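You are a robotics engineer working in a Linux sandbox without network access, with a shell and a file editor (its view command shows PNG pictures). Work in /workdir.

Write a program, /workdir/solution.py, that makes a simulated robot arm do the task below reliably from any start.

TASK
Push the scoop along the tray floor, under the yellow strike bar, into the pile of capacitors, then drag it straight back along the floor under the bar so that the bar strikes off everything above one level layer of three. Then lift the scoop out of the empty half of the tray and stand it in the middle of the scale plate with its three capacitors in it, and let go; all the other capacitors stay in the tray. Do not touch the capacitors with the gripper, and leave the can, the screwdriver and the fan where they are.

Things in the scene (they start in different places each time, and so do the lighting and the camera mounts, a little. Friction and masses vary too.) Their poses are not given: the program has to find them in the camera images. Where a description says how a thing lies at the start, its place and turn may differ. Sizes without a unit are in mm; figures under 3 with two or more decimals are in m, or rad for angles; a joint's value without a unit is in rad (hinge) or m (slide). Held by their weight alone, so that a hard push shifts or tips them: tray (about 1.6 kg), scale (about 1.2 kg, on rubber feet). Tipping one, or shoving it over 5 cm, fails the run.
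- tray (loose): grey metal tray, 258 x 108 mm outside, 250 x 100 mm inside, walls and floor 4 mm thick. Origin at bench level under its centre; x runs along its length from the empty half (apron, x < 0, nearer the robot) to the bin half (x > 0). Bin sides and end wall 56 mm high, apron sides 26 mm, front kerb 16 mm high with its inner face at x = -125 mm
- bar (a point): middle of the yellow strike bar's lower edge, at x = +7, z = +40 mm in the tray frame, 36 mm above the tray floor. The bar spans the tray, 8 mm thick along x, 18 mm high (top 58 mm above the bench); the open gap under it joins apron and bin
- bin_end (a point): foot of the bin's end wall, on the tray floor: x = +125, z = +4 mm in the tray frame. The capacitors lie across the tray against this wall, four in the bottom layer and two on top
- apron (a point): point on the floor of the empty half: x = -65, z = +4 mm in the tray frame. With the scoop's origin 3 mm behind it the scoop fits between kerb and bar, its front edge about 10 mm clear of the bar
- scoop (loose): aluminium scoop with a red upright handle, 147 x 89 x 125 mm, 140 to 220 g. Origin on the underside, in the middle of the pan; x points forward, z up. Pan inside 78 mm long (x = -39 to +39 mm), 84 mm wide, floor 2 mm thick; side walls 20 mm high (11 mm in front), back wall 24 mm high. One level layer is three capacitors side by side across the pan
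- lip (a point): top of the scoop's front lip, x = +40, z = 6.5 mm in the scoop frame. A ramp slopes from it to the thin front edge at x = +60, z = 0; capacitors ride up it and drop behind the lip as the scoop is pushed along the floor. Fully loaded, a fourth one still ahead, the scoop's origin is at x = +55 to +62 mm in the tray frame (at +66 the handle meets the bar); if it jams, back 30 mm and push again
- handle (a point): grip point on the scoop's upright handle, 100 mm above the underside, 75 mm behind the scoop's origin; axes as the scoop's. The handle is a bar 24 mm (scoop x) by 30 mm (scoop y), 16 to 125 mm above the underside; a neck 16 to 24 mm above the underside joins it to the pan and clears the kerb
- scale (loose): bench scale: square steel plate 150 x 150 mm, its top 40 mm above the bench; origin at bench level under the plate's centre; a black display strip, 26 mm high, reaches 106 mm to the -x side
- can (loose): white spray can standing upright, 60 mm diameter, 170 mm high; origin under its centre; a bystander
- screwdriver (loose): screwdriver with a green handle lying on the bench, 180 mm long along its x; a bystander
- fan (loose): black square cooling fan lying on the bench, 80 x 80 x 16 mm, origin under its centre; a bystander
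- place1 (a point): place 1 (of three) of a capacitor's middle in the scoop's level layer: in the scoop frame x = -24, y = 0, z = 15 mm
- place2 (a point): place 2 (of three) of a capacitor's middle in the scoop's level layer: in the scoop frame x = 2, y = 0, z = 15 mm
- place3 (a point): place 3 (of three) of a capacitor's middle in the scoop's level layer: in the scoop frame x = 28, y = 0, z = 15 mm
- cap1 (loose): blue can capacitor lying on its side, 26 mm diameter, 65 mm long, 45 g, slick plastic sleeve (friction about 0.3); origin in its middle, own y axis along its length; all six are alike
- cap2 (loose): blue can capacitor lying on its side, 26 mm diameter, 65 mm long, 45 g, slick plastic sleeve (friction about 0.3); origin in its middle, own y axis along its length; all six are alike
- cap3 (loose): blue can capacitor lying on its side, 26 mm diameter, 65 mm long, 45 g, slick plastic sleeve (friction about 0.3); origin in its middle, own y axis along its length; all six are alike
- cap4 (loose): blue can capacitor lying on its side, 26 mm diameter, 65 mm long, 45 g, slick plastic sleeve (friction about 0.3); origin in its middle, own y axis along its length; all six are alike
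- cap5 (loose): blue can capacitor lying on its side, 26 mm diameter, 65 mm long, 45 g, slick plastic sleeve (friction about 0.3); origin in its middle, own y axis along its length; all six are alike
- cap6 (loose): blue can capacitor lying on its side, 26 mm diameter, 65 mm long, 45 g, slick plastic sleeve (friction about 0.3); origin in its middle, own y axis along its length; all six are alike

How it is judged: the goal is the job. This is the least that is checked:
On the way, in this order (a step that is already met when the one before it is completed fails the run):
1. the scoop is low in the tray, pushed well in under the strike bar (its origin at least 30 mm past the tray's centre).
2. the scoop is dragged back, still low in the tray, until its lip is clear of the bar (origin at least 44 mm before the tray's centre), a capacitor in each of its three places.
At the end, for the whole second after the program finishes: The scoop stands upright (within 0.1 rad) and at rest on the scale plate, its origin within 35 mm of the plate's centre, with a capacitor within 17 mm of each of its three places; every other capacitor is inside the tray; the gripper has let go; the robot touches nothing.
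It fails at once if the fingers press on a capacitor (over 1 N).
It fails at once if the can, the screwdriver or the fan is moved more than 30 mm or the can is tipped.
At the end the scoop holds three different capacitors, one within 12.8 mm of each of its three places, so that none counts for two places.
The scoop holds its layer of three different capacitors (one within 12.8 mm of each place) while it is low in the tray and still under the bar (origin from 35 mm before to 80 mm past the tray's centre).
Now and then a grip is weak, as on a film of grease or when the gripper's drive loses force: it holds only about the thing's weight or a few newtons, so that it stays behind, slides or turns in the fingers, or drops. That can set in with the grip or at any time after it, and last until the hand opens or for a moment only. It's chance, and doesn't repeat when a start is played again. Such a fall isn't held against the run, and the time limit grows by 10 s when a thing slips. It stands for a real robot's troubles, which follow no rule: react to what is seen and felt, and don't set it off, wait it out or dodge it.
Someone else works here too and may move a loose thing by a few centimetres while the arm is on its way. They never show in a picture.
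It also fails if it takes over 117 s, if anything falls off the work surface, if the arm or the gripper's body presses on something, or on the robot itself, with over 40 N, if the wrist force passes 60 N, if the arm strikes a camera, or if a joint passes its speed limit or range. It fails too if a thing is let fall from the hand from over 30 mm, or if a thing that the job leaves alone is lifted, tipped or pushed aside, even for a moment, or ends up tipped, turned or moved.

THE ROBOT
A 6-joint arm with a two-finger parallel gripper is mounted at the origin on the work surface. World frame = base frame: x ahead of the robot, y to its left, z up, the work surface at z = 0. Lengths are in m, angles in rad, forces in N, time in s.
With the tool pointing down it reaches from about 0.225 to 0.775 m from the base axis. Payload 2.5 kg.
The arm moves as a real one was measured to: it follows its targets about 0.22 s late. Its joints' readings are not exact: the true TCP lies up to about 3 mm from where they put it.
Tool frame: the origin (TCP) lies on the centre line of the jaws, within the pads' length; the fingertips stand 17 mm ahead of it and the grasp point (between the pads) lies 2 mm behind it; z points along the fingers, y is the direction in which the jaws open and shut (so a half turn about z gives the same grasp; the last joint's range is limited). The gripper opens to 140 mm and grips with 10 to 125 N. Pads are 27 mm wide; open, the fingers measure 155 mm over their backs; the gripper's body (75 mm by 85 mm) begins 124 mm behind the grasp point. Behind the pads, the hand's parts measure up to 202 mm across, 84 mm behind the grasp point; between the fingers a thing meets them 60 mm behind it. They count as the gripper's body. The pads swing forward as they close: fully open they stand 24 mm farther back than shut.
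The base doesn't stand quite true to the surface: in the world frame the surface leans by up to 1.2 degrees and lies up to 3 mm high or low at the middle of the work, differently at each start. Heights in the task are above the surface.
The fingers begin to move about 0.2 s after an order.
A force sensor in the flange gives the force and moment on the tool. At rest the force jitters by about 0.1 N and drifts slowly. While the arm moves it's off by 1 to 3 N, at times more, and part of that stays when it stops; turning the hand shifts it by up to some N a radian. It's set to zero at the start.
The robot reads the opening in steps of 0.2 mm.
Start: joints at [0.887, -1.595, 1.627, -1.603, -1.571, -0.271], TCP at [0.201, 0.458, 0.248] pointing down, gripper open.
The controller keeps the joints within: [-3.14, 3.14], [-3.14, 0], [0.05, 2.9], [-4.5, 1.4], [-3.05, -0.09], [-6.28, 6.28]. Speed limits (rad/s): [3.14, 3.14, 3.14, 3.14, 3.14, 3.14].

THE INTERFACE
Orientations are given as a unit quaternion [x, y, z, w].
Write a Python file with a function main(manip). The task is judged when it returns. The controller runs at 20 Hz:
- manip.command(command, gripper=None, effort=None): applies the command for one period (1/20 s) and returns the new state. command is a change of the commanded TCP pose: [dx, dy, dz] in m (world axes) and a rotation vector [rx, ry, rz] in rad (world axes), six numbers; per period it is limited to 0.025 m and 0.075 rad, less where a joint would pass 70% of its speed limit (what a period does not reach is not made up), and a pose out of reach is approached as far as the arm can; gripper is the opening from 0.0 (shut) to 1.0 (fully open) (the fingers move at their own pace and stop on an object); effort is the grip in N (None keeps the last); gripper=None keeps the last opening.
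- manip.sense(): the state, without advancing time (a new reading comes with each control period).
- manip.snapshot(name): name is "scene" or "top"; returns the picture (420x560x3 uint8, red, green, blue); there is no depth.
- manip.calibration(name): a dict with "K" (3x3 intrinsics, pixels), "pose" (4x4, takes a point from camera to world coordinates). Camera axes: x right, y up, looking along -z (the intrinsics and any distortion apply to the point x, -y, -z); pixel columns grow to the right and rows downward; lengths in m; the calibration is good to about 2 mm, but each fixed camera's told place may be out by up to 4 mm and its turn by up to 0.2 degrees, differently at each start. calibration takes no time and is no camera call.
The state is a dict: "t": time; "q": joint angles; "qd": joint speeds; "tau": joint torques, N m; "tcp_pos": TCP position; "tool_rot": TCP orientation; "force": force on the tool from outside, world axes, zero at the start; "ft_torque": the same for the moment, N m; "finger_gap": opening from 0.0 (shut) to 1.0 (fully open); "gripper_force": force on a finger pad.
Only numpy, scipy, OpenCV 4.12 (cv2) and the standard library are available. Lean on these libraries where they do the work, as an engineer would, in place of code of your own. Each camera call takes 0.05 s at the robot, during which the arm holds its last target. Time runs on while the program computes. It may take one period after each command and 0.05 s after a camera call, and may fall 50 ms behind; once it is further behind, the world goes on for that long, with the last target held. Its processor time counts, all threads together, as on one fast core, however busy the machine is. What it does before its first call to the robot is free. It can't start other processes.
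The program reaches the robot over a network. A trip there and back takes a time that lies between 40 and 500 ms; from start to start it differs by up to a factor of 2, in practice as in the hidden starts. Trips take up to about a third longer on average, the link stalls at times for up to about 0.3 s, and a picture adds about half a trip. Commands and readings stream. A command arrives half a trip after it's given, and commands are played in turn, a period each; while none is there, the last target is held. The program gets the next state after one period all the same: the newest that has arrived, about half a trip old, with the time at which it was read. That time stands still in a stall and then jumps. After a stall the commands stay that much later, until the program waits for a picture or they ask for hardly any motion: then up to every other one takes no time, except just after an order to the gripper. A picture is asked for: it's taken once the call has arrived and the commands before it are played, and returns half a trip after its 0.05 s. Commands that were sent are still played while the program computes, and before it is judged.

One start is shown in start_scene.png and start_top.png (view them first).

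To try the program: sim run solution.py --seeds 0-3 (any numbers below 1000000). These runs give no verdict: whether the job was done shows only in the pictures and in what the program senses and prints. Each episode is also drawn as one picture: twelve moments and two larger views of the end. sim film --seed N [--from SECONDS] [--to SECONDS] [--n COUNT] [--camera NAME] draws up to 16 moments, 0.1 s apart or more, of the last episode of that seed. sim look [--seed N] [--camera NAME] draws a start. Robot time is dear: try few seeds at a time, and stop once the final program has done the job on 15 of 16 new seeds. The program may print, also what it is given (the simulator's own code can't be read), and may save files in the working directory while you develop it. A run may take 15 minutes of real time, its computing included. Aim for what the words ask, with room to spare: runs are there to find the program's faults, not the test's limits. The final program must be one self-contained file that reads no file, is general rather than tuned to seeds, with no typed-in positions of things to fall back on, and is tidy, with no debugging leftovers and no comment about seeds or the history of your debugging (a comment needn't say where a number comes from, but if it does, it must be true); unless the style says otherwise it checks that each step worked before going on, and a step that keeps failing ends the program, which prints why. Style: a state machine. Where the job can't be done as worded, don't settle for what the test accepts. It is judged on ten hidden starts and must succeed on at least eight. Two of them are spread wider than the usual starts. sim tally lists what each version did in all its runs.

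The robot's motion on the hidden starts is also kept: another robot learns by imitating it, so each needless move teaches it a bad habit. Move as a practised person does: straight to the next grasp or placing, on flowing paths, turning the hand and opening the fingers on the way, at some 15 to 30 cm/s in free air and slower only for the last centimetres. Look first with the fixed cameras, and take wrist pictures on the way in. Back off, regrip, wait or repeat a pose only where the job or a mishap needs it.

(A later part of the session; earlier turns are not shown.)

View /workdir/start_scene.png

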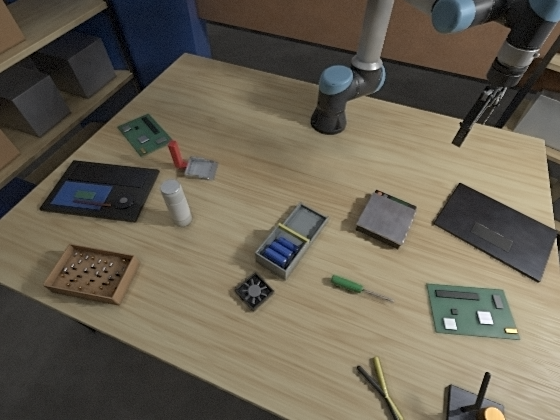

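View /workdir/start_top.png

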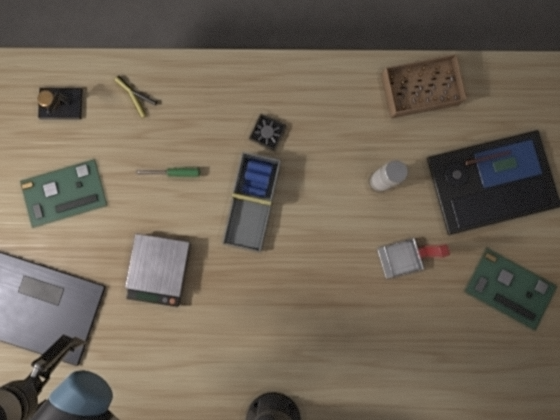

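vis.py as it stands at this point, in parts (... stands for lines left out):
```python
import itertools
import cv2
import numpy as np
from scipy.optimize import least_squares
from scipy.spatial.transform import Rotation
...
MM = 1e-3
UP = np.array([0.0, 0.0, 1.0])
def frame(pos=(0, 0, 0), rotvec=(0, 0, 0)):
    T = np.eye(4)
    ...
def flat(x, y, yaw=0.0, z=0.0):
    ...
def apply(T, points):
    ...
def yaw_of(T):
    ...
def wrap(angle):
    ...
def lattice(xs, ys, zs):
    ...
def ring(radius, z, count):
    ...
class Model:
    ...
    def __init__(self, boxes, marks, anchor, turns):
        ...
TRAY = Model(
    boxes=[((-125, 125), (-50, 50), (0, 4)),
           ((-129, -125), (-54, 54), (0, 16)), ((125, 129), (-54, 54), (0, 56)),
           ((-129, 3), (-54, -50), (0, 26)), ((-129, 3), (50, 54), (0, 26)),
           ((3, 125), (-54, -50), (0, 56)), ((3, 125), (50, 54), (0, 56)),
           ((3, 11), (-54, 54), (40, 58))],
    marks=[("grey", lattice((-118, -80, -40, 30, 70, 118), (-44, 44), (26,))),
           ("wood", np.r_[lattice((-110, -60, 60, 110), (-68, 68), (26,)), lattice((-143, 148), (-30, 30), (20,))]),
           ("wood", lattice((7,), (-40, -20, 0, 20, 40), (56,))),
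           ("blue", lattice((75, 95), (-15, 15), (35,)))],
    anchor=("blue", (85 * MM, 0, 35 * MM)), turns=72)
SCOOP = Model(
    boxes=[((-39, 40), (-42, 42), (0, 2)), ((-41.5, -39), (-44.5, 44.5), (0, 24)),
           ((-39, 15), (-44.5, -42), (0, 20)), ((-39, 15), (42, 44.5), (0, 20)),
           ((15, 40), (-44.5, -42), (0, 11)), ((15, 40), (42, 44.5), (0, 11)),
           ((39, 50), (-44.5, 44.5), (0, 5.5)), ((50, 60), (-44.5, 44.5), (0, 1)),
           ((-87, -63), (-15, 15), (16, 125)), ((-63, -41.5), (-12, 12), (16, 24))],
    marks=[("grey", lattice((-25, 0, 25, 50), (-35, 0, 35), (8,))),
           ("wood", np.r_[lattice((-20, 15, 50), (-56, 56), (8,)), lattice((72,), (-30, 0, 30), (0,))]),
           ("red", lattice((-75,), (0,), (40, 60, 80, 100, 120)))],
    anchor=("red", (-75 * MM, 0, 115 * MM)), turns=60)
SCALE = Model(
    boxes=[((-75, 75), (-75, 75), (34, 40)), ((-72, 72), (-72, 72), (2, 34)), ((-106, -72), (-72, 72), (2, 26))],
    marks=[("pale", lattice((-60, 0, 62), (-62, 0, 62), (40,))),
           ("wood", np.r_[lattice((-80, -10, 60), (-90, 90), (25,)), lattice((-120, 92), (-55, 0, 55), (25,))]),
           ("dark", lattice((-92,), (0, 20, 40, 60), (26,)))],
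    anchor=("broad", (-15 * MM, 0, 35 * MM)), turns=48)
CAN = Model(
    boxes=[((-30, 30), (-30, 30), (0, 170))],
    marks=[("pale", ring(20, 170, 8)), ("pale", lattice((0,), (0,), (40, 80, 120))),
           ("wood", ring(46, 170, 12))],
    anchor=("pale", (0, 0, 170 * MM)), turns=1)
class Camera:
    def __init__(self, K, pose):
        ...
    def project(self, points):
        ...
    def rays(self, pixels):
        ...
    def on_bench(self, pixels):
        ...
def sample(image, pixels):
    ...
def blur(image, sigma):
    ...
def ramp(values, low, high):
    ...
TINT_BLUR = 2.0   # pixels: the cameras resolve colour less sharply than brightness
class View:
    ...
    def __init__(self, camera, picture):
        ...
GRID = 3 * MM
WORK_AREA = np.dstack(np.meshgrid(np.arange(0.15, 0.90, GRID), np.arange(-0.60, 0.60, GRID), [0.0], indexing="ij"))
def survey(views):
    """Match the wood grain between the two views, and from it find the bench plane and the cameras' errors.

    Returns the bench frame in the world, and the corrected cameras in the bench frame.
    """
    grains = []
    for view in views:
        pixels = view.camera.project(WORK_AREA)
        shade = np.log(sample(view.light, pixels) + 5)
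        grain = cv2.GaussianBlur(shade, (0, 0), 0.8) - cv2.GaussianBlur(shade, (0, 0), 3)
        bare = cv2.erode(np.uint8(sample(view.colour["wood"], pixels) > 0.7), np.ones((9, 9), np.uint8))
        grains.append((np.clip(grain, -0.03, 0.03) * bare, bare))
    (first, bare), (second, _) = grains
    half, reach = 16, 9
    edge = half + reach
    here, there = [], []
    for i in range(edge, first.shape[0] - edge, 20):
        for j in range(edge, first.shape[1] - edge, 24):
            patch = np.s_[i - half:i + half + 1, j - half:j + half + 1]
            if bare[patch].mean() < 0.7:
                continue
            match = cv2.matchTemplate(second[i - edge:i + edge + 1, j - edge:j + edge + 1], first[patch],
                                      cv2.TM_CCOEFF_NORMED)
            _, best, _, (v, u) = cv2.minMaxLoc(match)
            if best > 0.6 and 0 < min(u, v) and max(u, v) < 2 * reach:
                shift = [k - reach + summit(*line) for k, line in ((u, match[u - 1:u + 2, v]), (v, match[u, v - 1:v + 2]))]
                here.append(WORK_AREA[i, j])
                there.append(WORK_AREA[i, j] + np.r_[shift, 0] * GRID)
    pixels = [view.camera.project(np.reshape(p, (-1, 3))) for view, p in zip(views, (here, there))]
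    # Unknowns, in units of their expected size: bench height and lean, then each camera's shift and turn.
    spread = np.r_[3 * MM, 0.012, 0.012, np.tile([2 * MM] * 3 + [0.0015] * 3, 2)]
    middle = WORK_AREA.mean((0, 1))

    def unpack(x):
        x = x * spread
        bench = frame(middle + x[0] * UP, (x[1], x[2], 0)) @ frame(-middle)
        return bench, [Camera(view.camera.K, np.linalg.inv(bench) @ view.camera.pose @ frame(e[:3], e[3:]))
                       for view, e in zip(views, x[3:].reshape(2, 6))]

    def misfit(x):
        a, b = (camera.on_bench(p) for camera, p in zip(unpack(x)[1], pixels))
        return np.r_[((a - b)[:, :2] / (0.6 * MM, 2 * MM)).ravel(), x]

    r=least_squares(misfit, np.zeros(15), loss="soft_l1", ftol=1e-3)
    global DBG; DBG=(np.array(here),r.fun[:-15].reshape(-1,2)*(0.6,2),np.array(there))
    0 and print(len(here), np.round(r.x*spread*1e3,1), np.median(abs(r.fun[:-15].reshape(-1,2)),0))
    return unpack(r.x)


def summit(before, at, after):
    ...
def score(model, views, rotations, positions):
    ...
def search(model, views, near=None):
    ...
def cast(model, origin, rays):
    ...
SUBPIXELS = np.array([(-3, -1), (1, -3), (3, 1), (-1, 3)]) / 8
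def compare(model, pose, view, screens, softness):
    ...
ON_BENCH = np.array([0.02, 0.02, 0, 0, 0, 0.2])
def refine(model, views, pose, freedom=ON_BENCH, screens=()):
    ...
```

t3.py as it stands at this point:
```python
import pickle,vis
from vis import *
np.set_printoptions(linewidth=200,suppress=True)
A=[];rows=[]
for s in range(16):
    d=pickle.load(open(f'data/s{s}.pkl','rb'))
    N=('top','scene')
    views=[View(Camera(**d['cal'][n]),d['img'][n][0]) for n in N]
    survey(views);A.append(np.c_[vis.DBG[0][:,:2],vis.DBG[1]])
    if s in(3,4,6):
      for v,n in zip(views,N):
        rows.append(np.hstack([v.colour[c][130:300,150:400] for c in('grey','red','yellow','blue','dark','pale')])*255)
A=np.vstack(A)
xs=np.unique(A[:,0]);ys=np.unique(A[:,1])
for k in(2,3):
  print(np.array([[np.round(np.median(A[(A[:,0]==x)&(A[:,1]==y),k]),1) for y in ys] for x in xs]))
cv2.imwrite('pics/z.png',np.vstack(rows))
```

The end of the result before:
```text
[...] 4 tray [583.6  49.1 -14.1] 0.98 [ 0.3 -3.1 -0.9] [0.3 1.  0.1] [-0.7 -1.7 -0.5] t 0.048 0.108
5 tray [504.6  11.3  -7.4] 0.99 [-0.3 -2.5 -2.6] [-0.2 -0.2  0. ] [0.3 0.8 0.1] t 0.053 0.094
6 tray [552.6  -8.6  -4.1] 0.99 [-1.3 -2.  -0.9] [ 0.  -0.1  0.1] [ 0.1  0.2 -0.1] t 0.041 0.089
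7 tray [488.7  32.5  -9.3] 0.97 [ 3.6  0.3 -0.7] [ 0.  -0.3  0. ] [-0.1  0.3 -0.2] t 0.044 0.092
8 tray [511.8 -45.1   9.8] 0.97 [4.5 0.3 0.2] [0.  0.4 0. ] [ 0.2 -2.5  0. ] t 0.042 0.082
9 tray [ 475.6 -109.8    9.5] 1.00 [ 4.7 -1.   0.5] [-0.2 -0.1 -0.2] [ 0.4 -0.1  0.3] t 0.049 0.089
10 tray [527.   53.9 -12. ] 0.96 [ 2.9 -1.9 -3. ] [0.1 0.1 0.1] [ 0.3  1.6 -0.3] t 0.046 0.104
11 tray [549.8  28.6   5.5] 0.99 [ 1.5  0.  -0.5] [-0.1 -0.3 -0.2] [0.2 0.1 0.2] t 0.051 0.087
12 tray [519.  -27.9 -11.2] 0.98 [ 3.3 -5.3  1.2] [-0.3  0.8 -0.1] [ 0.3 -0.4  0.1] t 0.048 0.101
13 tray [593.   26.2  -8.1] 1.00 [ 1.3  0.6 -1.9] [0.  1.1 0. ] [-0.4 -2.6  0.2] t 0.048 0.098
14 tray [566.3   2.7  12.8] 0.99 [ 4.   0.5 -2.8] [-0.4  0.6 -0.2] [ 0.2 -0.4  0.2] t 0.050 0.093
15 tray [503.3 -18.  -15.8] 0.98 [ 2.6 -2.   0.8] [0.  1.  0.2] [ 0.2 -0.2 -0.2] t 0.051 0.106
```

```bash
cd /workdir; cat > rec.py <<'E'

_main = main
def main(manip):
    import pickle, traceback
    L = {'cal': {n: manip.calibration(n) for n in ('scene', 'top')}, 'st': [], 'img': [], 'notes': NOTES}
    class W:
        def command(s, c, gripper=None, effort=None):
            r = manip.command(c, gripper=gripper, effort=effort); L['st'].append(dict(r, cmd=np.array(c), g=gripper)); return r
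        def sense(s): return manip.sense()
        def calibration(s, n): return manip.calibration(n)
        def snapshot(s, n):
            im = manip.snapshot(n); L['img'].append((n, im, manip.sense())); return im
    global CLOCK
    CLOCK = lambda: manip.sense()['t']
    k = '%d' % (L['cal']['top']['pose'][0, 3] * 1e7)
    print('KEY', k)
    try: _main(W())
    except Exception: print(traceback.format_exc())
    finally: pickle.dump(L, open('/workdir/data/r%s.pkl' % k, 'wb'))
NOTES = []
def note(tag, *a):
    NOTES.append((CLOCK(), tag, a))
    def f(x):
        if isinstance(x, np.ndarray) and x.shape == (4, 4):
            return '[%.1f %.1f %.1f | %.1f %.1f %.1f]' % (*(x[:3, 3] * 1e3), *Rotation.from_matrix(x[:3, :3]).as_euler('xyz', degrees=True))
        return str(np.round(x, 4)) if isinstance(x, (float, np.ndarray, np.floating)) else str(x)
    print('%.2f' % CLOCK(), tag, *map(f, a))
E
cat > go.sh <<'E'
#!/bin/bash
# usage: go.sh seeds files...
s=$1; shift; cat "$@" rec.py > dev.py; sim run dev.py --seeds $s > run.log; cat run.log
python3 - <<'P'
import re,os
for s,k in re.findall(r'seed (\d+):.*?KEY (\d+)',open('run.log').read(),re.S):
    if os.path.exists(f'data/r{k}.pkl'): os.rename(f'data/r{k}.pkl',f'data/run{s}.pkl')
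P
E
chmod +x go.sh
cat > arm.py <<'E'


# ---------------------------------------------------------------- the arm
PERIOD = 0.05
STROKE = 0.140
DOWN = frame(rotvec=(np.pi, 0, 0))


def tool_frame(p):
    """TCP frame from [x, y, z, lean x, lean y, yaw]; the yaw counts on past a half turn."""
    return flat(p[0], p[1], p[5], p[2]) @ frame(rotvec=(p[3], p[4], 0)) @ DOWN


def tool_numbers(T, near_yaw):
    R = (T @ DOWN)[:3, :3]
    yaw = near_yaw + wrap(yaw_of(R) - near_yaw)
    lean = Rotation.from_matrix(flat(0, 0, -yaw)[:3, :3] @ R).as_rotvec()
    return np.r_[T[:3, 3], lean[:2], yaw + lean[2]]


def smooth(s):
    return (1 - np.cos(np.pi * np.clip(s, 0, 1))) / 2


class Arm:
    """Streams motions to the robot. Poses and forces are in the bench frame."""

    def __init__(self, manip, bench):
        self.manip, self.bench = manip, bench
        self.state = manip.sense()
        self.target = tool_numbers(self.tcp, 0.0)

    @property
    def tcp(self):
        return np.linalg.inv(self.bench) @ frame(self.state["tcp_pos"], Rotation.from_quat(self.state["tool_rot"]).as_rotvec())

    @property
    def force(self):
        return self.bench[:3, :3].T @ self.state["force"]

    @property
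    def gap(self):
        return self.state["finger_gap"] * STROKE

    def step(self, target=None, gap=None, effort=None):
        target = self.target if target is None else target
        old, new = (self.bench @ tool_frame(p) for p in (self.target, target))
        turn = Rotation.from_matrix(new[:3, :3] @ old[:3, :3].T).as_rotvec()
        self.state = self.manip.command(np.r_[new[:3, 3] - old[:3, 3], turn],
                                        gripper=None if gap is None else gap / STROKE, effort=effort)
        self.target = target

    def hold(self, seconds):
        for _ in range(round(seconds / PERIOD)):
            self.step()

    def plan(self, legs, overlap=0.4):
        """Targets, one a period, through legs of (goal, mean speed). Each leg begins before the last has ended."""
        moves, at, end, last = [], self.target, 0.0, 0.0
        for goal, speed in legs:
            change = goal - at
            length = np.linalg.norm(change[:3])
            duration = max(length / speed, np.linalg.norm(change[3:]) / 0.9, np.sqrt(length / 0.25), 0.15)
            start = end - overlap * min(duration, last)
            moves.append((start, duration, change))
            at, end, last = goal, start + duration, duration
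        times = np.arange(1, np.ceil(end / PERIOD) + 1)[:, None] * PERIOD
        return self.target + sum(smooth((times - start) / duration) * change for start, duration, change in moves)

    def move(self, legs):
        for p in self.plan(legs):
            self.step(p)
E
cat > exp1.py <<'E'

def main(manip):
    N=('top','scene')
    views=[View(Camera(**manip.calibration(n)),manip.snapshot(n)) for n in N]
    B,cams=survey(views)
    for v,c in zip(views,cams): v.camera=c
    look=lambda:[View(c,manip.snapshot(n)) for n,c in zip(N,cams)]
    arm=Arm(manip,B); note('bench',B); note('cams',*[c.pose for c in cams])
    scoop=refine(SCOOP,views,search(SCOOP,views)[0]); tray=refine(TRAY,views,search(TRAY,views)[0]); scale=search(SCALE,views)[0]
    note('found',scoop,tray,scale)
    G=min([flat(-.075,0,a,.096)@DOWN for a in(np.pi/2,-np.pi/2)],key=lambda G:abs(tool_numbers(scoop@G,arm.target[5])[5]-arm.target[5]))
    def at(S,dz=0):
        p=tool_numbers(S@G,arm.target[5]);p[2]+=dz;return p
    arm.step(gap=.065)
    arm.move([(at(scoop,.125),.2),(at(scoop,.07),.15)])
    v=look(); s2,sc=search(SCOOP,v[1:],scoop); note('relook',s2,sc)
    scoop=refine(SCOOP,v[1:],s2); note('ref',scoop)
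    arm.move([(at(scoop),.1)]); arm.hold(.1)
    arm.step(gap=0,effort=80); arm.hold(1.2); note('gap',arm.gap,arm.state['gripper_force'])
    hover=tray@flat(-.072,0,0,.075)
    arm.move([(at(scoop,.075),.15),(at(hover),.2)]); arm.hold(.25)
    v=look()
    hand=apply(arm.tcp,lattice((-16,16),(-32,32),(18,-60)));body=apply(arm.tcp,lattice((-30,30),(-75,75),(-60,-200)))
    S=arm.tcp@np.linalg.inv(G)
    tray=refine(TRAY,v,search(TRAY,v,tray)[0],screens=[hand,body,apply(S,SCOOP.corners[:64])]);note('tray',tray)
    S2=refine(SCOOP,v,S,np.array([.005,.005,.003,.01,.01,.01]),[hand,body]);note('inhand',np.linalg.inv(S)@S2)
    S2=refine(SCOOP,v,S,np.array([.005,.005,0,0,0,0]),[hand,body]);note('inhand',np.linalg.inv(S)@S2)
    G=np.linalg.inv(S2)@arm.tcp; note('G',G,tray)
    arm.move([(at(tray@flat(-.070,0,0,.05)),.1),(at(tray@flat(-.070,0,0,.012)),.08)]);arm.hold(.5)
    f0=arm.force
    for i in range(90):
        arm.step(arm.target-np.r_[0,0,.0002,0,0,0])
        if arm.force[2]-f0[2]>3:break
    z=(arm.tcp@np.linalg.inv(G))[2,3]; note('touch',z,arm.force-f0)
    arm.hold(.5); note('f',arm.force-f0,(arm.tcp@np.linalg.inv(G))[2,3])
    z+=.0003
    arm.move([(at(tray@flat(-.070,0,0,z)),.1)]);arm.hold(.5); note('push',arm.force-f0)
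    for x in np.r_[np.arange(-.07,-.02,.003),np.arange(-.02,.0601,.0015)]:
        arm.step(at(tray@flat(x,0,0,z)))
        if np.linalg.norm(arm.force-f0)>25:break
    arm.hold(.5);look();note('drag')
    arm.move([(at(tray@flat(-.070,0,0,z)),.06)]);arm.hold(.3)
    v=look();note('tray',refine(TRAY,v,tray))
    goal=flat(*scale[:2,3],yaw_of(tray),.075)
    arm.move([(at(hover),.1),(at(goal),.18)]);arm.hold(.2);look()
    arm.move([(at(goal,-.028),.08)]);arm.hold(.5);f0=arm.force
    for i in range(90):
        arm.step(arm.target-np.r_[0,0,.0003,0,0,0])
        if arm.force[2]-f0[2]>3:break
    z=(arm.tcp@np.linalg.inv(G))[2,3]; note('touch',z,arm.force-f0)
    arm.step(gap=.06);arm.hold(.8);arm.move([(at(goal,.07),.15)]);look()
E
./go.sh 0-2 vis.py arm.py exp1.py
```

```text
seed 0: stopped at 13.09 s: the force at the wrist passed 60 N (13.09 s, 0.78 s of it while the program computed)
  peaks (forces smoothed over 0.04 s; joint_speed as a share of its limit): {'wrist_N': 61.16, 'joint_speed': 0.37}
  printed:
    KEY 4725933
    0.88 bench [0.0 0.0 5.2 | 0.8 -0.0 -0.0]
    0.88 cams [473.3 3.7 1219.3 | 4.4 -0.3 -90.4] [1105.8 196.8 889.7 | 35.4 -0.1 108.7]
    1.18 found [431.3 -349.1 0.0 | 0.0 0.0 -17.3] [552.0 -97.0 0.0 | 0.0 0.0 -16.9] [585.0 216.0 0.0 | 0.0 0.0 0.0]
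    6.52 relook [427.4 -351.6 0.0 | 0.0 0.0 -12.0] 0.9823
    6.58 ref [433.3 -349.8 0.0 | 0.0 0.0 -16.3]
    8.68 gap 0.0223 77.7884
    11.81 tray [551.9 -97.4 0.0 | 0.0 0.0 -16.7]
    11.90 inhand [6.1 19.0 6.0 | -1.8 -0.9 -1.2]
    11.97 inhand [5.9 18.3 0.0 | 0.0 0.0 -0.0]
    11.97 G [-80.9 -18.3 96.0 | 180.0 0.0 90.0] [551.9 -97.4 0.0 | 0.0 0.0 -16.7]
seed 1: stopped at 10.36 s: the force at the wrist passed 60 N (10.36 s, 0.76 s of it while the program computed)
  peaks (forces smoothed over 0.04 s; joint_speed as a share of its limit): {'wrist_N': 61.18, 'joint_speed': 0.32}
  printed:
    KEY 4777713
    0.70 bench [0.1 -0.0 7.5 | 0.2 0.9 0.0]
    0.70 cams [459.9 14.4 1245.2 | 5.1 -0.3 -91.2] [1105.8 178.4 859.5 | 36.4 -0.1 105.6]
    1.01 found [559.9 388.9 0.0 | 0.0 0.0 -16.6] [502.8 91.1 0.0 | 0.0 0.0 15.4] [452.5 -374.1 0.0 | 0.0 0.0 15.0]
    3.61 relook [569.3 390.8 0.0 | 0.0 0.0 -18.0] 0.9891
    3.68 ref [561.6 389.1 0.0 | 0.0 0.0 -16.2]
    5.78 gap 0.0223 78.497
    9.19 tray [502.7 91.6 0.0 | 0.0 0.0 15.2]
    9.27 inhand [5.0 -8.3 -0.2 | -0.3 2.0 0.4]
    9.34 inhand [5.0 -8.5 -0.0 | 0.0 0.0 0.0]
    9.34 G [-80.0 8.5 96.0 | 180.0 0.0 90.0] [502.7 91.6 0.0 | 0.0 0.0 15.2]
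seed 2: stopped at 12.65 s: the force at the wrist passed 60 N (12.65 s, 0.77 s of it while the program computed)
  peaks (forces smoothed over 0.04 s; joint_speed as a share of its limit): {'wrist_N': 61.61, 'joint_speed': 0.28}; upsets: ['scoop was moved 19 mm at 5.4 s']
  printed:
    KEY 4624249
    0.74 bench [0.0 0.0 -2.1 | 1.2 -0.3 -0.0]
    0.74 cams [469.4 37.2 1242.3 | 4.6 -1.9 -89.3] [1127.1 205.3 880.2 | 36.5 1.3 108.9]
    1.02 found [493.7 -325.0 0.0 | 0.0 0.0 -82.8] [493.1 3.1 0.0 | 0.0 0.0 -14.1] [357.0 330.0 0.0 | 0.0 0.0 0.0]
    6.00 relook [507.6 -337.4 0.0 | 0.0 0.0 -78.0] 0.9775
    6.06 ref [511.4 -334.7 0.0 | 0.0 0.0 -83.0]
    8.16 gap 0.0223 79.1147
    11.43 tray [493.2 2.6 0.0 | 0.0 0.0 -13.9]
    11.51 inhand [13.6 16.4 19.1 | -0.1 1.3 1.8]
    11.60 inhand [6.0 11.8 0.0 | -0.0 0.0 0.0]
    11.60 G [-81.0 -11.8 96.0 | 180.0 0.0 90.0] [493.2 2.6 0.0 | 0.0 0.0 -13.9]
seed 0 drawn, picture: /workdir/pics/film_21_0.png
seed 1 drawn, picture: /workdir/pics/film_21_1.png
seed 2 drawn, picture: /workdir/pics/film_21_2.png
3 run
```

View /workdir/pics/film_21_0.png

```bash
cd /workdir; cat > show.py <<'E'
import pickle,sys,numpy as np
from scipy.spatial.transform import Rotation as R
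np.set_printoptions(suppress=True,linewidth=200,precision=1,floatmode='fixed')
L=pickle.load(open(f'data/run{sys.argv[1]}.pkl','rb'));a,b,k=map(float,sys.argv[2:5])
p=np.array([0.20058894, 0.45800927, 0.24819886]);Q=R.from_quat([8.37010256e-01, 5.47187200e-01,0,0])
for i,s in enumerate(L['st']):
    p=p+s['cmd'][:3];Q=R.from_rotvec(s['cmd'][3:])*Q
    if a<=s['t']<=b and i%k==0: print('%.2f'%s['t'],'cmd',p*1e3,'err',(s['tcp_pos']-p)*1e3,np.degrees((R.from_quat(s['tool_rot'])*Q.inv()).as_rotvec()),'F',s['force'],'M',s['ft_torque']*10,'gap %.1f %.0f'%(s['finger_gap']*140,s['gripper_force']))
E
python3 show.py 0 0 14 4;python3 show.py 0 12.3 14 1
```

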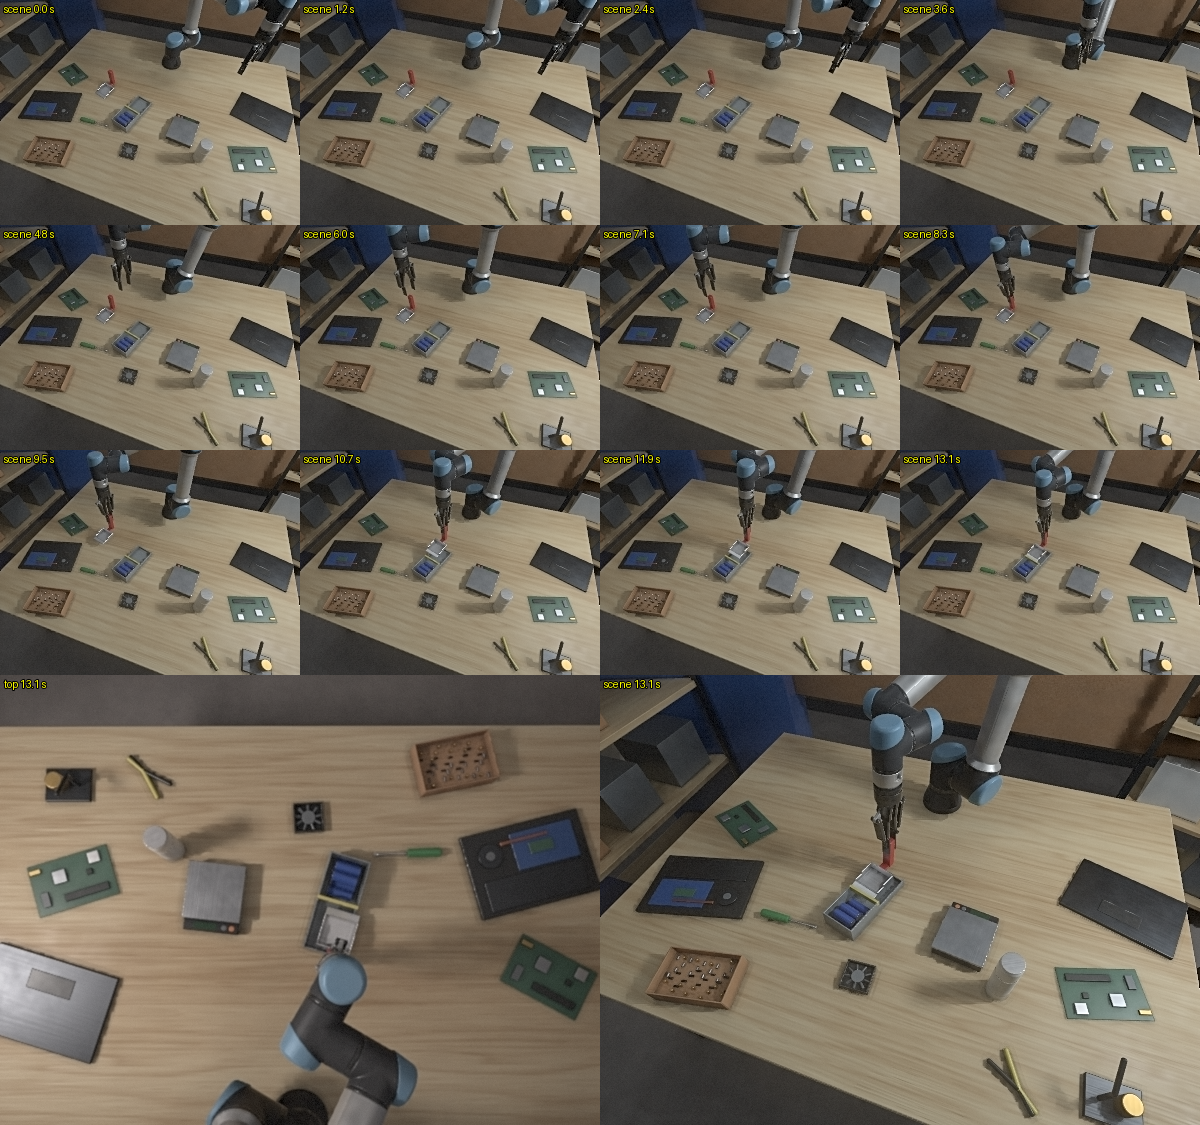

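```text
1.23 cmd [200.6 458.0 248.2] err [-0.0  0.0  0.0] [ 0.0 -0.0  0.0] F [ 0.1 -0.1  0.2] M [ 0.0 -0.0 -0.0] gap 140.0 0
1.43 cmd [201.6 453.2 248.0] err [-1.0  4.8  0.2] [-0.0  0.0 -0.0] F [ 0.0 -0.2  0.2] M [-0.0 -0.0 -0.1] gap 140.0 0
1.62 cmd [204.4 438.9 247.6] err [-3.8 19.0  0.6] [-0.0  0.0 -0.2] F [0.1 0.0 0.3] M [ 0.0  0.0 -0.0] gap 140.0 0
1.82 cmd [209.2 415.5 246.8] err [-8.1 40.1  1.3] [-0.0  0.0 -0.3] F [ 0.3  0.6 -0.3] M [ 0.5 -0.1 -0.1] gap 101.1 0
2.02 cmd [215.6 383.5 245.7] err [-12.5  62.4   2.1] [-0.1  0.0 -0.5] F [-0.1  1.4 -0.8] M [0.7 0.2 0.0] gap 65.1 0
2.23 cmd [223.6 343.8 244.4] err [-16.5  82.5   2.9] [-0.1  0.0 -0.7] F [-0.9  1.2 -0.1] M [0.7 0.4 0.1] gap 64.9 0
2.42 cmd [233.0 297.2 242.8] err [-20.3 102.7   3.7] [-0.1  0.0 -0.8] F [-0.5  0.9 -0.5] M [ 0.5  0.2 -0.0] gap 64.9 0
2.63 cmd [243.6 244.9 241.1] err [-22.9 117.6   4.4] [-0.1  0.0 -0.9] F [-0.3  0.6 -0.1] M [ 0.4  0.1 -0.0] gap 64.9 0
2.83 cmd [255.0 188.3 239.2] err [-25.7 132.9   5.0] [-0.1  0.0 -1.1] F [-0.7  1.0  0.3] M [0.3 0.2 0.0] gap 64.9 0
3.02 cmd [267.0 128.6 237.2] err [-27.3 143.3   5.4] [-0.1  0.0 -1.1] F [-0.4 -0.3  0.9] M [0.3 0.1 0.0] gap 64.9 0
3.23 cmd [279.4  67.3 235.2] err [-28.3 150.2   5.6] [-0.2  0.0 -1.2] F [-0.6 -0.4  0.6] M [0.2 0.3 0.0] gap 64.9 0
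3.42 cmd [291.8   5.9 233.1] err [-28.6 153.8   5.6] [-0.2  0.0 -1.2] F [-1.1  0.3  0.3] M [0.1 0.2 0.0] gap 64.9 0
3.63 cmd [303.8 -54.0 231.1] err [-27.8 151.3   5.3] [-0.2  0.0 -1.2] F [-1.3  0.3 -1.5] M [ 0.1  0.2 -0.0] gap 64.9 0
3.83 cmd [ 315.4 -111.0  229.2] err [-27.5 150.3   5.1] [-0.2  0.0 -1.2] F [-0.1  0.5 -0.0] M [0.1 0.3 0.0] gap 64.9 0
4.03 cmd [ 326.0 -163.8  227.4] err [-26.1 142.9   4.9] [-0.2  0.0 -1.2] F [-1.1  1.4 -0.0] M [0.0 0.2 0.0] gap 64.9 0
4.23 cmd [ 335.5 -211.1  225.9] err [-23.7 129.4   4.6] [-0.1  0.0 -1.1] F [-1.0 -0.7  0.3] M [-0.4  0.4  0.1] gap 64.9 0
4.43 cmd [ 343.7 -251.6  224.5] err [-21.4 115.0   4.3] [-0.1  0.0 -0.9] F [-1.5  0.8  0.0] M [-0.2  0.2 -0.1] gap 64.9 0
4.62 cmd [ 350.3 -284.4  223.4] err [-18.8  99.8   3.9] [-0.1  0.0 -0.8] F [-0.5 -0.3 -0.1] M [-0.4  0.3  0.1] gap 64.9 0
4.83 cmd [ 355.2 -308.8  222.6] err [-15.3  79.9   3.2] [-0.1  0.0 -0.7] F [-0.9  0.4 -0.7] M [-0.4  0.3  0.0] gap 64.9 0
5.03 cmd [ 358.3 -324.0  222.1] err [-11.0  56.8   2.3] [-0.1  0.0 -0.5] F [-0.6  0.0 -0.0] M [-0.4  0.2  0.0] gap 64.9 0
5.22 cmd [ 359.5 -329.6  206.5] err [-7.0 35.8 16.9] [-0.0  0.0 -0.3] F [-0.5 -0.3  0.4] M [-0.5  0.3  0.1] gap 64.9 0
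5.43 cmd [ 359.5 -329.2  173.1] err [-2.8 13.5 49.3] [-0.0  0.0 -0.1] F [-1.2 -0.2 -0.1] M [-0.8  0.3  0.1] gap 64.9 0
6.62 cmd [ 359.6 -329.1  166.0] err [-0.0  0.0  0.9] [-0.0 -0.0 -0.0] F [-1.3  0.4  0.3] M [-0.1  0.4  0.0] gap 64.9 0
6.83 cmd [ 360.0 -329.4  147.1] err [-0.5  0.3 19.8] [ 0.0  0.0 -0.3] F [-0.9  0.6  0.3] M [-0.2  0.3 -0.1] gap 64.9 0
7.03 cmd [ 360.8 -329.8  116.7] err [-1.2  0.6 49.7] [-0.0  0.0 -0.7] F [-1.0  0.2  0.1] M [-0.2  0.5  0.1] gap 64.9 0
7.22 cmd [ 361.2 -330.0   97.8] err [-1.3  0.5 58.5] [-0.0 -0.0 -0.8] F [-1.1  0.4  0.7] M [-0.2  0.4  0.1] gap 64.9 0
7.42 cmd [ 361.3 -330.0   96.9] err [-0.7  0.1 34.9] [-0.0  0.0 -0.5] F [-1.8  0.7 -0.1] M [-0.2  0.4  0.1] gap 64.9 0
7.63 cmd [ 361.3 -330.0   96.9] err [-0.2  0.0 10.5] [ 0.0  0.0 -0.2] F [-1.5  0.5 -0.5] M [-0.1  0.5  0.0] gap 64.9 0
7.83 cmd [ 361.3 -330.0   96.9] err [-0.1  0.0  2.2] [ 0.0  0.0 -0.0] F [-1.3  0.4 -0.1] M [-0.2  0.5  0.1] gap 64.9 0
8.03 cmd [ 361.3 -330.0   96.9] err [-0.0  0.0  0.4] [ 0.0  0.0 -0.0] F [-1.2  0.2  0.3] M [-0.2  0.4  0.0] gap 40.6 0
8.22 cmd [ 361.3 -330.0   96.9] err [ 0.2 -0.2  0.4] [-0.0 -0.0  0.0] F [-1.1  0.8  5.0] M [ 1.7 -0.8  0.1] gap 22.3 78
8.43 cmd [ 361.3 -330.0   96.9] err [ 0.2 -0.2  0.4] [-0.0 -0.0  0.0] F [-1.5  1.0  5.5] M [ 2.5 -0.1  0.1] gap 22.3 78
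8.63 cmd [ 361.3 -330.0   96.9] err [ 0.2 -0.2  0.4] [-0.0 -0.0  0.0] F [-1.4  1.1  5.3] M [2.6 0.0 0.1] gap 22.3 78
8.83 cmd [ 361.3 -330.2  109.9] err [  0.2  -0.0 -12.7] [-0.0 -0.0  0.0] F [-1.5  1.1  5.6] M [ 2.6 -0.0 -0.0] gap 22.3 78
9.03 cmd [ 361.2 -330.6  150.2] err [  0.2   0.4 -53.0] [-0.0 -0.0  0.0] F [-1.2  0.9  5.0] M [ 2.0 -0.5  0.0] gap 22.3 78
9.22 cmd [ 364.2 -314.4  172.1] err [ -3.2 -15.5 -69.5] [0.1 0.0 0.0] F [-2.0  0.1 -3.6] M [0.1 1.6 0.0] gap 22.3 78
9.43 cmd [ 371.6 -273.8  172.7] err [-10.2 -56.7 -42.1] [0.0 0.0 0.1] F [-1.7  0.2 -1.7] M [-0.5  1.6  0.0] gap 22.3 78
9.62 cmd [ 381.9 -217.2  173.5] err [ -18.9 -105.5  -13.3] [-0.0 -0.0  0.2] F [-0.5 -0.5 -0.8] M [-1.5  1.6 -0.1] gap 22.3 78
9.83 cmd [ 393.1 -156.0  174.4] err [ -24.3 -136.0   -4.0] [0.0 0.0 0.3] F [-1.4 -0.4 -1.6] M [-1.3  1.5  0.0] gap 22.3 78
10.03 cmd [ 402.9 -102.4  175.1] err [ -25.2 -143.6   -2.4] [0.0 0.0 0.3] F [-1.8  1.1 -3.5] M [-0.7  1.6  0.1] gap 22.3 78
10.22 cmd [409.3 -67.0 175.6] err [ -20.5 -121.1   -1.7] [0.0 0.0 0.3] F [-2.5  0.8 -1.8] M [-0.1  1.3  0.2] gap 22.3 78
10.43 cmd [411.2 -56.7 175.8] err [-12.2 -74.7  -1.1] [0.0 0.0 0.2] F [-0.9  0.7 -1.8] M [1.0 1.1 0.1] gap 22.3 78
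10.62 cmd [411.2 -56.7 175.8] err [ -4.7 -30.5  -0.5] [0.0 0.0 0.1] F [-0.7  0.3 -1.7] M [1.5 1.1 0.1] gap 22.3 78
12.12 cmd [407.7 -63.1 166.3] err [3.3 6.5 9.3] [ 0.0  0.0 -0.1] F [-1.6 -0.2 -2.5] M [-0.1  1.5  0.1] gap 22.3 78
12.32 cmd [402.0 -73.6 143.4] err [ 9.0 17.0 32.2] [ 0.0  0.0 -0.3] F [-1.8  0.0 -2.5] M [0.0 1.4 0.1] gap 22.3 78
12.53 cmd [402.0 -73.3 120.0] err [ 7.2 13.0 50.3] [ 0.0  0.0 -0.2] F [-1.1  1.8 -1.2] M [0.7 1.1 0.1] gap 22.3 78
12.73 cmd [402.0 -73.2 112.5] err [ 2.5  3.9 40.7] [ 0.0  0.0 -0.1] F [-1.9 -0.1 -1.3] M [-0.3  1.7 -0.0] gap 22.3 78
12.93 cmd [402.0 -73.2 112.5] err [ 0.6  0.6 19.7] [ 0.0  0.0 -0.0] F [-1.1 -0.3 -2.2] M [-0.1  1.2  0.0] gap 22.3 78
12.32 cmd [402.0 -73.6 143.4] err [ 9.0 17.0 32.2] [ 0.0  0.0 -0.3] F [-1.8  0.0 -2.5] M [0.0 1.4 0.1] gap 22.3 78
12.38 cmd [402.0 -73.6 137.9] err [ 9.0 16.8 37.5] [ 0.0  0.0 -0.3] F [-1.7  0.4 -2.0] M [0.5 1.3 0.2] gap 22.3 78
12.43 cmd [402.0 -73.5 131.7] err [ 8.8 16.1 42.9] [ 0.0  0.0 -0.2] F [-1.4  0.8 -1.7] M [0.7 0.9 0.2] gap 22.3 78
12.47 cmd [402.0 -73.4 125.6] err [ 8.3 15.2 47.7] [ 0.0  0.0 -0.2] F [-1.1  0.9 -0.8] M [0.9 0.6 0.0] gap 22.3 78
12.53 cmd [402.0 -73.3 120.0] err [ 7.2 13.0 50.3] [ 0.0  0.0 -0.2] F [-1.1  1.8 -1.2] M [0.7 1.1 0.1] gap 22.3 78
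12.57 cmd [402.0 -73.3 115.7] err [ 6.3 11.1 51.8] [ 0.0  0.0 -0.2] F [-1.0  1.4 -1.1] M [0.7 1.2 0.0] gap 22.3 78
12.62 cmd [402.0 -73.2 113.2] err [ 5.0  8.6 50.5] [ 0.0  0.0 -0.1] F [-1.5  0.6 -1.6] M [0.2 1.4 0.0] gap 22.3 78
12.68 cmd [402.0 -73.2 112.5] err [ 3.7  6.2 46.5] [ 0.0  0.0 -0.1] F [-1.7  0.0 -1.7] M [-0.2  1.6  0.1] gap 22.3 78
12.73 cmd [402.0 -73.2 112.5] err [ 2.5  3.9 40.7] [ 0.0  0.0 -0.1] F [-1.9 -0.1 -1.3] M [-0.3  1.7 -0.0] gap 22.3 78
12.78 cmd [402.0 -73.2 112.5] err [ 1.8  2.7 36.3] [ 0.0  0.0 -0.1] F [-1.2  0.6 -2.1] M [-0.2  1.4 -0.0] gap 22.3 78
12.82 cmd [402.0 -73.2 112.5] err [ 1.3  1.7 30.9] [ 0.0  0.0 -0.0] F [-1.2 -0.1 -1.5] M [-0.3  1.6  0.0] gap 22.3 78
12.88 cmd [402.0 -73.2 112.5] err [ 0.9  1.0 25.2] [ 0.0  0.0 -0.0] F [-1.8  0.2 -1.6] M [-0.3  1.5  0.1] gap 22.3 78
12.93 cmd [402.0 -73.2 112.5] err [ 0.6  0.6 19.7] [ 0.0  0.0 -0.0] F [-1.1 -0.3 -2.2] M [-0.1  1.2  0.0] gap 22.3 78
```

```bash
cd /workdir; python3 show.py 2 4.6 6.2 2; python3 - <<'E'
s=open('vis.py').read()
a=s.index("    here, there = [], []");b=s.index("    pixels = [view.camera.project(np.reshape")
s=s[:a]+'''    here, there, across = [], [], []
    slopes = np.dstack(np.gradient(first))
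    for i in range(edge, first.shape[0] - edge, 20):
        for j in range(edge, first.shape[1] - edge, 24):
            patch = np.s_[i - half:i + half + 1, j - half:j + half + 1]
            if bare[patch].mean() < 0.7:
                continue
            match = cv2.matchTemplate(second[i - edge:i + edge + 1, j - edge:j + edge + 1], first[patch],
                                      cv2.TM_CCOEFF_NORMED)
            _, best, _, (v, u) = cv2.minMaxLoc(match)
            if best > 0.6 and 0 < u < 2 * reach:
                before, at, after = match[u - 1:u + 2, v]
                u = u + 0.5 * (before - after) / (before - 2 * at + after)
                here.append(WORK_AREA[i, j])
                there.append(WORK_AREA[i, j] + np.array([u - reach, v - reach, 0]) * GRID)
                # A match is sharp across the grain and vague along it.
                axes = np.linalg.svd(slopes[patch].reshape(-1, 2), full_matrices=False)[2]
                across.append(axes / [[SX * MM], [SY * MM]])
'''+s[b:]
a=s.index("        return np.r_[((a - b)");b=s.index("def score")
s=s[:a]+'''        return np.r_[np.arcsinh(np.einsum("nij,nj->ni", across, (a - b)[:, :2])).ravel(), x]

    r=least_squares(misfit, np.zeros(15), ftol=1e-4)
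    global DBG; DBG=r.x*spread*1e3,np.median(abs(r.fun[:-15].reshape(-1,2)),0)
    return unpack(r.x)
SX,SY=.4,5

'''+s[b:]
s=s.replace("    here, there, across = [], [], []","    here, there, across = [], [], []")
open('vis.py','w').write(s)
E
cat > t3.py <<'E'
import pickle,vis
from vis import *
np.set_printoptions(linewidth=200,suppress=True,precision=1)
N=('top','scene');V=[]
for s in range(16):
    d=pickle.load(open(f'data/s{s}.pkl','rb'))
    V.append([[View(Camera(**d['cal'][n]),d['img'][n][k]) for n in N] for k in(0,1)])
for sx,sy in((.6,2),(.4,4),(.4,8),(.3,5)):
  vis.SX,vis.SY=sx,sy;A=[]
  for v in V:
    A.append([(survey(w),vis.DBG[0])[1] for w in v])
  A=np.array(A);print(sx,sy,vis.DBG[1]);print(' rep',np.std(A[:,0]-A[:,1],0)/1.41);print(' sd ',A.std((0,1)));print(' mean',A.mean((0,1)))
print(A[:,0,:3].T,np.hypot(A[:,0,1],A[:,0,2]))
E
python3 t3.py
```

```text
4.67 cmd [ 480.3 -248.4  216.7] err [-19.3  50.2   2.5] [-0.0  0.0  4.1] F [-1.6 -1.7  0.8] M [-0.8 -0.2 -0.2] gap 64.9 0
4.78 cmd [ 482.1 -252.9  215.1] err [-15.5  40.1   3.5] [-0.0  0.0  3.3] F [-0.4 -1.6 -0.5] M [-0.8 -0.2 -0.2] gap 64.9 0
4.88 cmd [ 483.0 -254.8  203.9] err [-11.6  29.6  14.0] [-0.0  0.0  2.5] F [-1.1 -1.9  0.1] M [-0.7 -0.1 -0.3] gap 64.9 0
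4.97 cmd [ 483.2 -254.6  186.3] err [-8.1 19.9 31.1] [-0.0  0.0  1.7] F [-2.2 -1.7 -0.2] M [-0.7 -0.3 -0.4] gap 64.9 0
5.08 cmd [ 483.3 -254.2  169.9] err [-4.8 10.8 46.9] [-0.0  0.0  1.0] F [-1.6 -1.4  0.0] M [-0.8 -0.3 -0.3] gap 64.9 0
5.17 cmd [ 483.4 -254.1  161.7] err [-2.6  5.0 52.1] [-0.0 -0.0  0.5] F [-1.9 -1.7  0.7] M [-0.8 -0.2 -0.3] gap 64.9 0
6.12 cmd [ 483.6 -254.2  160.6] err [-0.2  0.1  0.9] [0.0 0.0 0.0] F [-2.1 -1.4  0.5] M [-0.4 -0.1 -0.3] gap 64.9 0
0.6 2 [0.4 1. ]
 rep [0.1 1.2 1.  0.2 0.2 0.3 0.1 0.2 0.4 0.1 0.1 0.3 0.1 0.2 0.4]
 sd  [ 1.3  8.9 10.9  0.9  1.   1.   0.8  0.9  1.3  0.9  1.   1.1  0.8  1.   1.1]
 mean [ 0.7  5.  -1.  -0.3  0.3  0.   0.1  0.2  0.  -0.2  0.1 -0.5 -0.   0.2 -0.1]
0.4 4 [0.6 0.6]
 rep [0.1 0.8 0.7 0.1 0.1 0.2 0.1 0.2 0.3 0.1 0.1 0.2 0.1 0.1 0.3]
 sd  [ 1.3  8.7 11.1  1.   1.   0.8  0.8  1.   1.1  1.   1.   1.   0.9  1.1  1. ]
 mean [ 0.4  4.9 -1.1 -0.4  0.3  0.1 -0.   0.2  0.1 -0.3  0.1 -0.5 -0.1  0.2 -0.1]
0.4 8 [0.6 0.3]
 rep [0.1 0.5 0.4 0.1 0.1 0.1 0.1 0.1 0.2 0.1 0.1 0.1 0.1 0.1 0.2]
 sd  [ 1.3  8.5 11.4  1.   0.9  0.7  0.8  0.9  0.9  1.   1.   0.8  0.8  1.1  0.8]
 mean [ 0.2  4.8 -1.  -0.5  0.3  0.2 -0.1  0.3  0.1 -0.4  0.1 -0.5 -0.1  0.3 -0.1]
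0.3 5 [0.8 0.5]
 rep [0.1 0.8 0.6 0.2 0.1 0.2 0.1 0.2 0.3 0.2 0.1 0.2 0.1 0.1 0.3]
 sd  [ 1.4  8.6 11.4  1.1  1.   0.8  0.9  1.   1.1  1.1  1.   0.9  0.9  1.2  1. ]
 mean [ 0.4  4.9 -1.2 -0.5  0.4  0.2 -0.1  0.3  0.1 -0.3  0.2 -0.6 -0.2  0.3 -0.1]
[[  3.3  -1.    0.6  -0.2   1.4  -0.9  -0.    0.1  -1.5   2.9   1.   -0.9   0.6   2.   -0.1  -0.8]
 [ 12.2   2.1  17.4   4.7  -1.   21.1  -0.5  11.5  -5.1   1.3   6.2  -2.7  -8.4   4.7  -5.3  15.7]
 [  1.3  14.9 -12.4 -21.3  15.   -2.6  10.   -8.2   2.4   8.3   9.8  -6.9 -20.4   5.5 -12.7  -6.7]] [12.3 15.  21.3 21.8 15.  21.3 10.  14.1  5.6  8.4 11.6  7.4 22.1  7.3 13.7 17. ]
```

```bash
cd /workdir; sed -i 's/^SX,SY=.*/SX,SY=.5,6/' vis.py; python3 - <<'E'
s=open('exp1.py').read()
s=s.replace("    look=lambda:[View(c,manip.snapshot(n)) for n,c in zip(N,cams)]","""    def look():
        v=[View(c,manip.snapshot(n)) for n,c in zip(N,cams)];arm.state=manip.sense();return v""").replace("effort=80","effort=45")
open('exp1.py','w').write(s)
E
./go.sh 0-2 vis.py arm.py exp1.py
```

```text
seed 0: ran (35.42 s, 0.96 s of it while the program computed)
  peaks (forces smoothed over 0.04 s; joint_speed as a share of its limit): {'wrist_N': 32.43, 'joint_speed': 0.37}
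  printed:
    KEY 4725933
    0.88 bench [0.0 -0.0 4.5 | 0.7 0.1 0.0]
    0.88 cams [468.7 1.8 1221.2 | 4.6 -0.2 -90.3] [1104.6 195.9 893.5 | 35.3 -0.1 108.7]
    1.18 found [429.5 -350.2 0.0 | 0.0 0.0 -17.4] [550.6 -97.8 0.0 | 0.0 0.0 -17.0] [578.9 220.0 0.0 | 0.0 0.0 -7.5]
    6.53 relook [425.3 -353.2 0.0 | 0.0 0.0 -18.0] 0.9746
    6.59 ref [431.4 -351.1 0.0 | 0.0 0.0 -16.3]
    8.70 gap 0.0231 45.6994
    11.83 tray [550.6 -98.0 0.0 | 0.0 0.0 -16.9]
    11.92 inhand [7.8 5.6 10.5 | 0.3 0.1 0.5]
    12.02 inhand [8.1 4.5 -0.0 | -0.0 0.0 0.0]
    12.02 G [-83.1 -4.5 96.0 | 180.0 0.0 90.0] [550.6 -98.0 0.0 | 0.0 0.0 -16.9]
    15.66 touch 0.0041 [-0.4662  0.224   3.3777]
    16.16 f [-5.5417  2.9212 26.049 ] 0.0039
    16.81 push [-0.017   0.5766  1.795 ]
    21.81 drag
    25.41 tray [554.3 -99.1 0.0 | 0.0 0.0 -17.7]
    31.43 touch 0.0402 [-0.6198 -0.4817  3.7248]
seed 1: ran (31.38 s, 0.88 s of it while the program computed)
  peaks (forces smoothed over 0.04 s; joint_speed as a share of its limit): {'wrist_N': 23.65, 'joint_speed': 0.32}
  printed:
    KEY 4777713
    0.70 bench [0.1 -0.0 6.8 | 0.1 0.9 0.0]
    0.70 cams [459.9 11.0 1246.0 | 5.1 -0.1 -91.2] [1106.1 176.2 860.4 | 36.3 -0.2 105.6]
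    1.01 found [559.4 389.7 0.0 | 0.0 0.0 -16.6] [502.5 91.4 0.0 | 0.0 0.0 15.4] [452.5 -374.1 0.0 | 0.0 0.0 15.0]
    3.61 relook [569.3 390.8 0.0 | 0.0 0.0 -18.0] 0.9911
    3.68 ref [561.3 389.5 0.0 | 0.0 0.0 -16.2]
    5.78 gap 0.0231 46.2164
    9.19 tray [502.4 91.5 0.0 | 0.0 0.0 15.3]
    9.28 inhand [1.6 0.5 -1.5 | 0.4 0.5 -1.0]
    9.35 inhand [1.7 1.0 0.0 | -0.0 0.0 0.0]
    9.35 G [-76.7 -1.0 96.0 | 180.0 0.0 90.0] [502.4 91.5 0.0 | 0.0 0.0 15.3]
    12.59 touch 0.0054 [-0.8055  0.3376  3.5702]
    13.10 f [-5.4836 -0.3549 24.6633] 0.0052
    13.75 push [-0.0605 -0.1228  0.7233]
    18.54 drag
    21.90 tray [513.0 93.3 0.0 | 0.0 0.0 14.9]
    27.69 touch 0.0429 [-0.7822  0.5132  6.8073]
seed 2: ran (34.1 s, 0.88 s of it while the program computed)
  peaks (forces smoothed over 0.04 s; joint_speed as a share of its limit): {'wrist_N': 27.05, 'joint_speed': 0.28}; upsets: ['scoop was moved 19 mm at 5.4 s']
  printed:
    KEY 4624249
    0.74 bench [0.0 0.0 -4.5 | 1.1 -0.5 -0.0]
    0.74 cams [473.4 34.8 1245.5 | 4.4 -1.7 -89.2] [1130.0 202.3 878.8 | 36.6 1.0 108.9]
    1.01 found [493.9 -324.1 0.0 | 0.0 0.0 -82.9] [492.9 3.7 0.0 | 0.0 0.0 -14.1] [357.0 336.0 0.0 | 0.0 0.0 0.0]
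    6.00 relook [507.6 -331.4 0.0 | 0.0 0.0 -78.0] 0.9736
    6.06 ref [511.7 -334.1 0.0 | 0.0 0.0 -82.8]
    8.15 gap 0.0231 44.5909
    11.42 tray [493.1 3.3 0.0 | 0.0 0.0 -13.9]
    11.49 inhand [22.4 6.2 19.6 | 0.0 0.9 0.3]
    11.58 inhand [11.1 1.1 0.0 | -0.0 0.0 0.0]
    11.58 G [-86.1 -1.1 96.0 | 180.0 0.0 90.0] [493.1 3.3 0.0 | 0.0 0.0 -13.9]
    15.18 touch 0.0041 [-1.0759  0.4015  3.76  ]
    15.68 f [-5.2787  1.7344 26.2706] 0.004
    16.33 push [ 0.2644 -0.0335  0.7971]
    21.17 drag
    24.57 tray [497.1 1.8 0.0 | 0.0 0.0 -14.0]
    30.31 touch 0.0396 [-1.522 -0.207  5.532]
seed 0 drawn, picture: /workdir/pics/film_24_0.png
seed 1 drawn, picture: /workdir/pics/film_24_1.png
seed 2 drawn, picture: /workdir/pics/film_24_2.png
3 run
```

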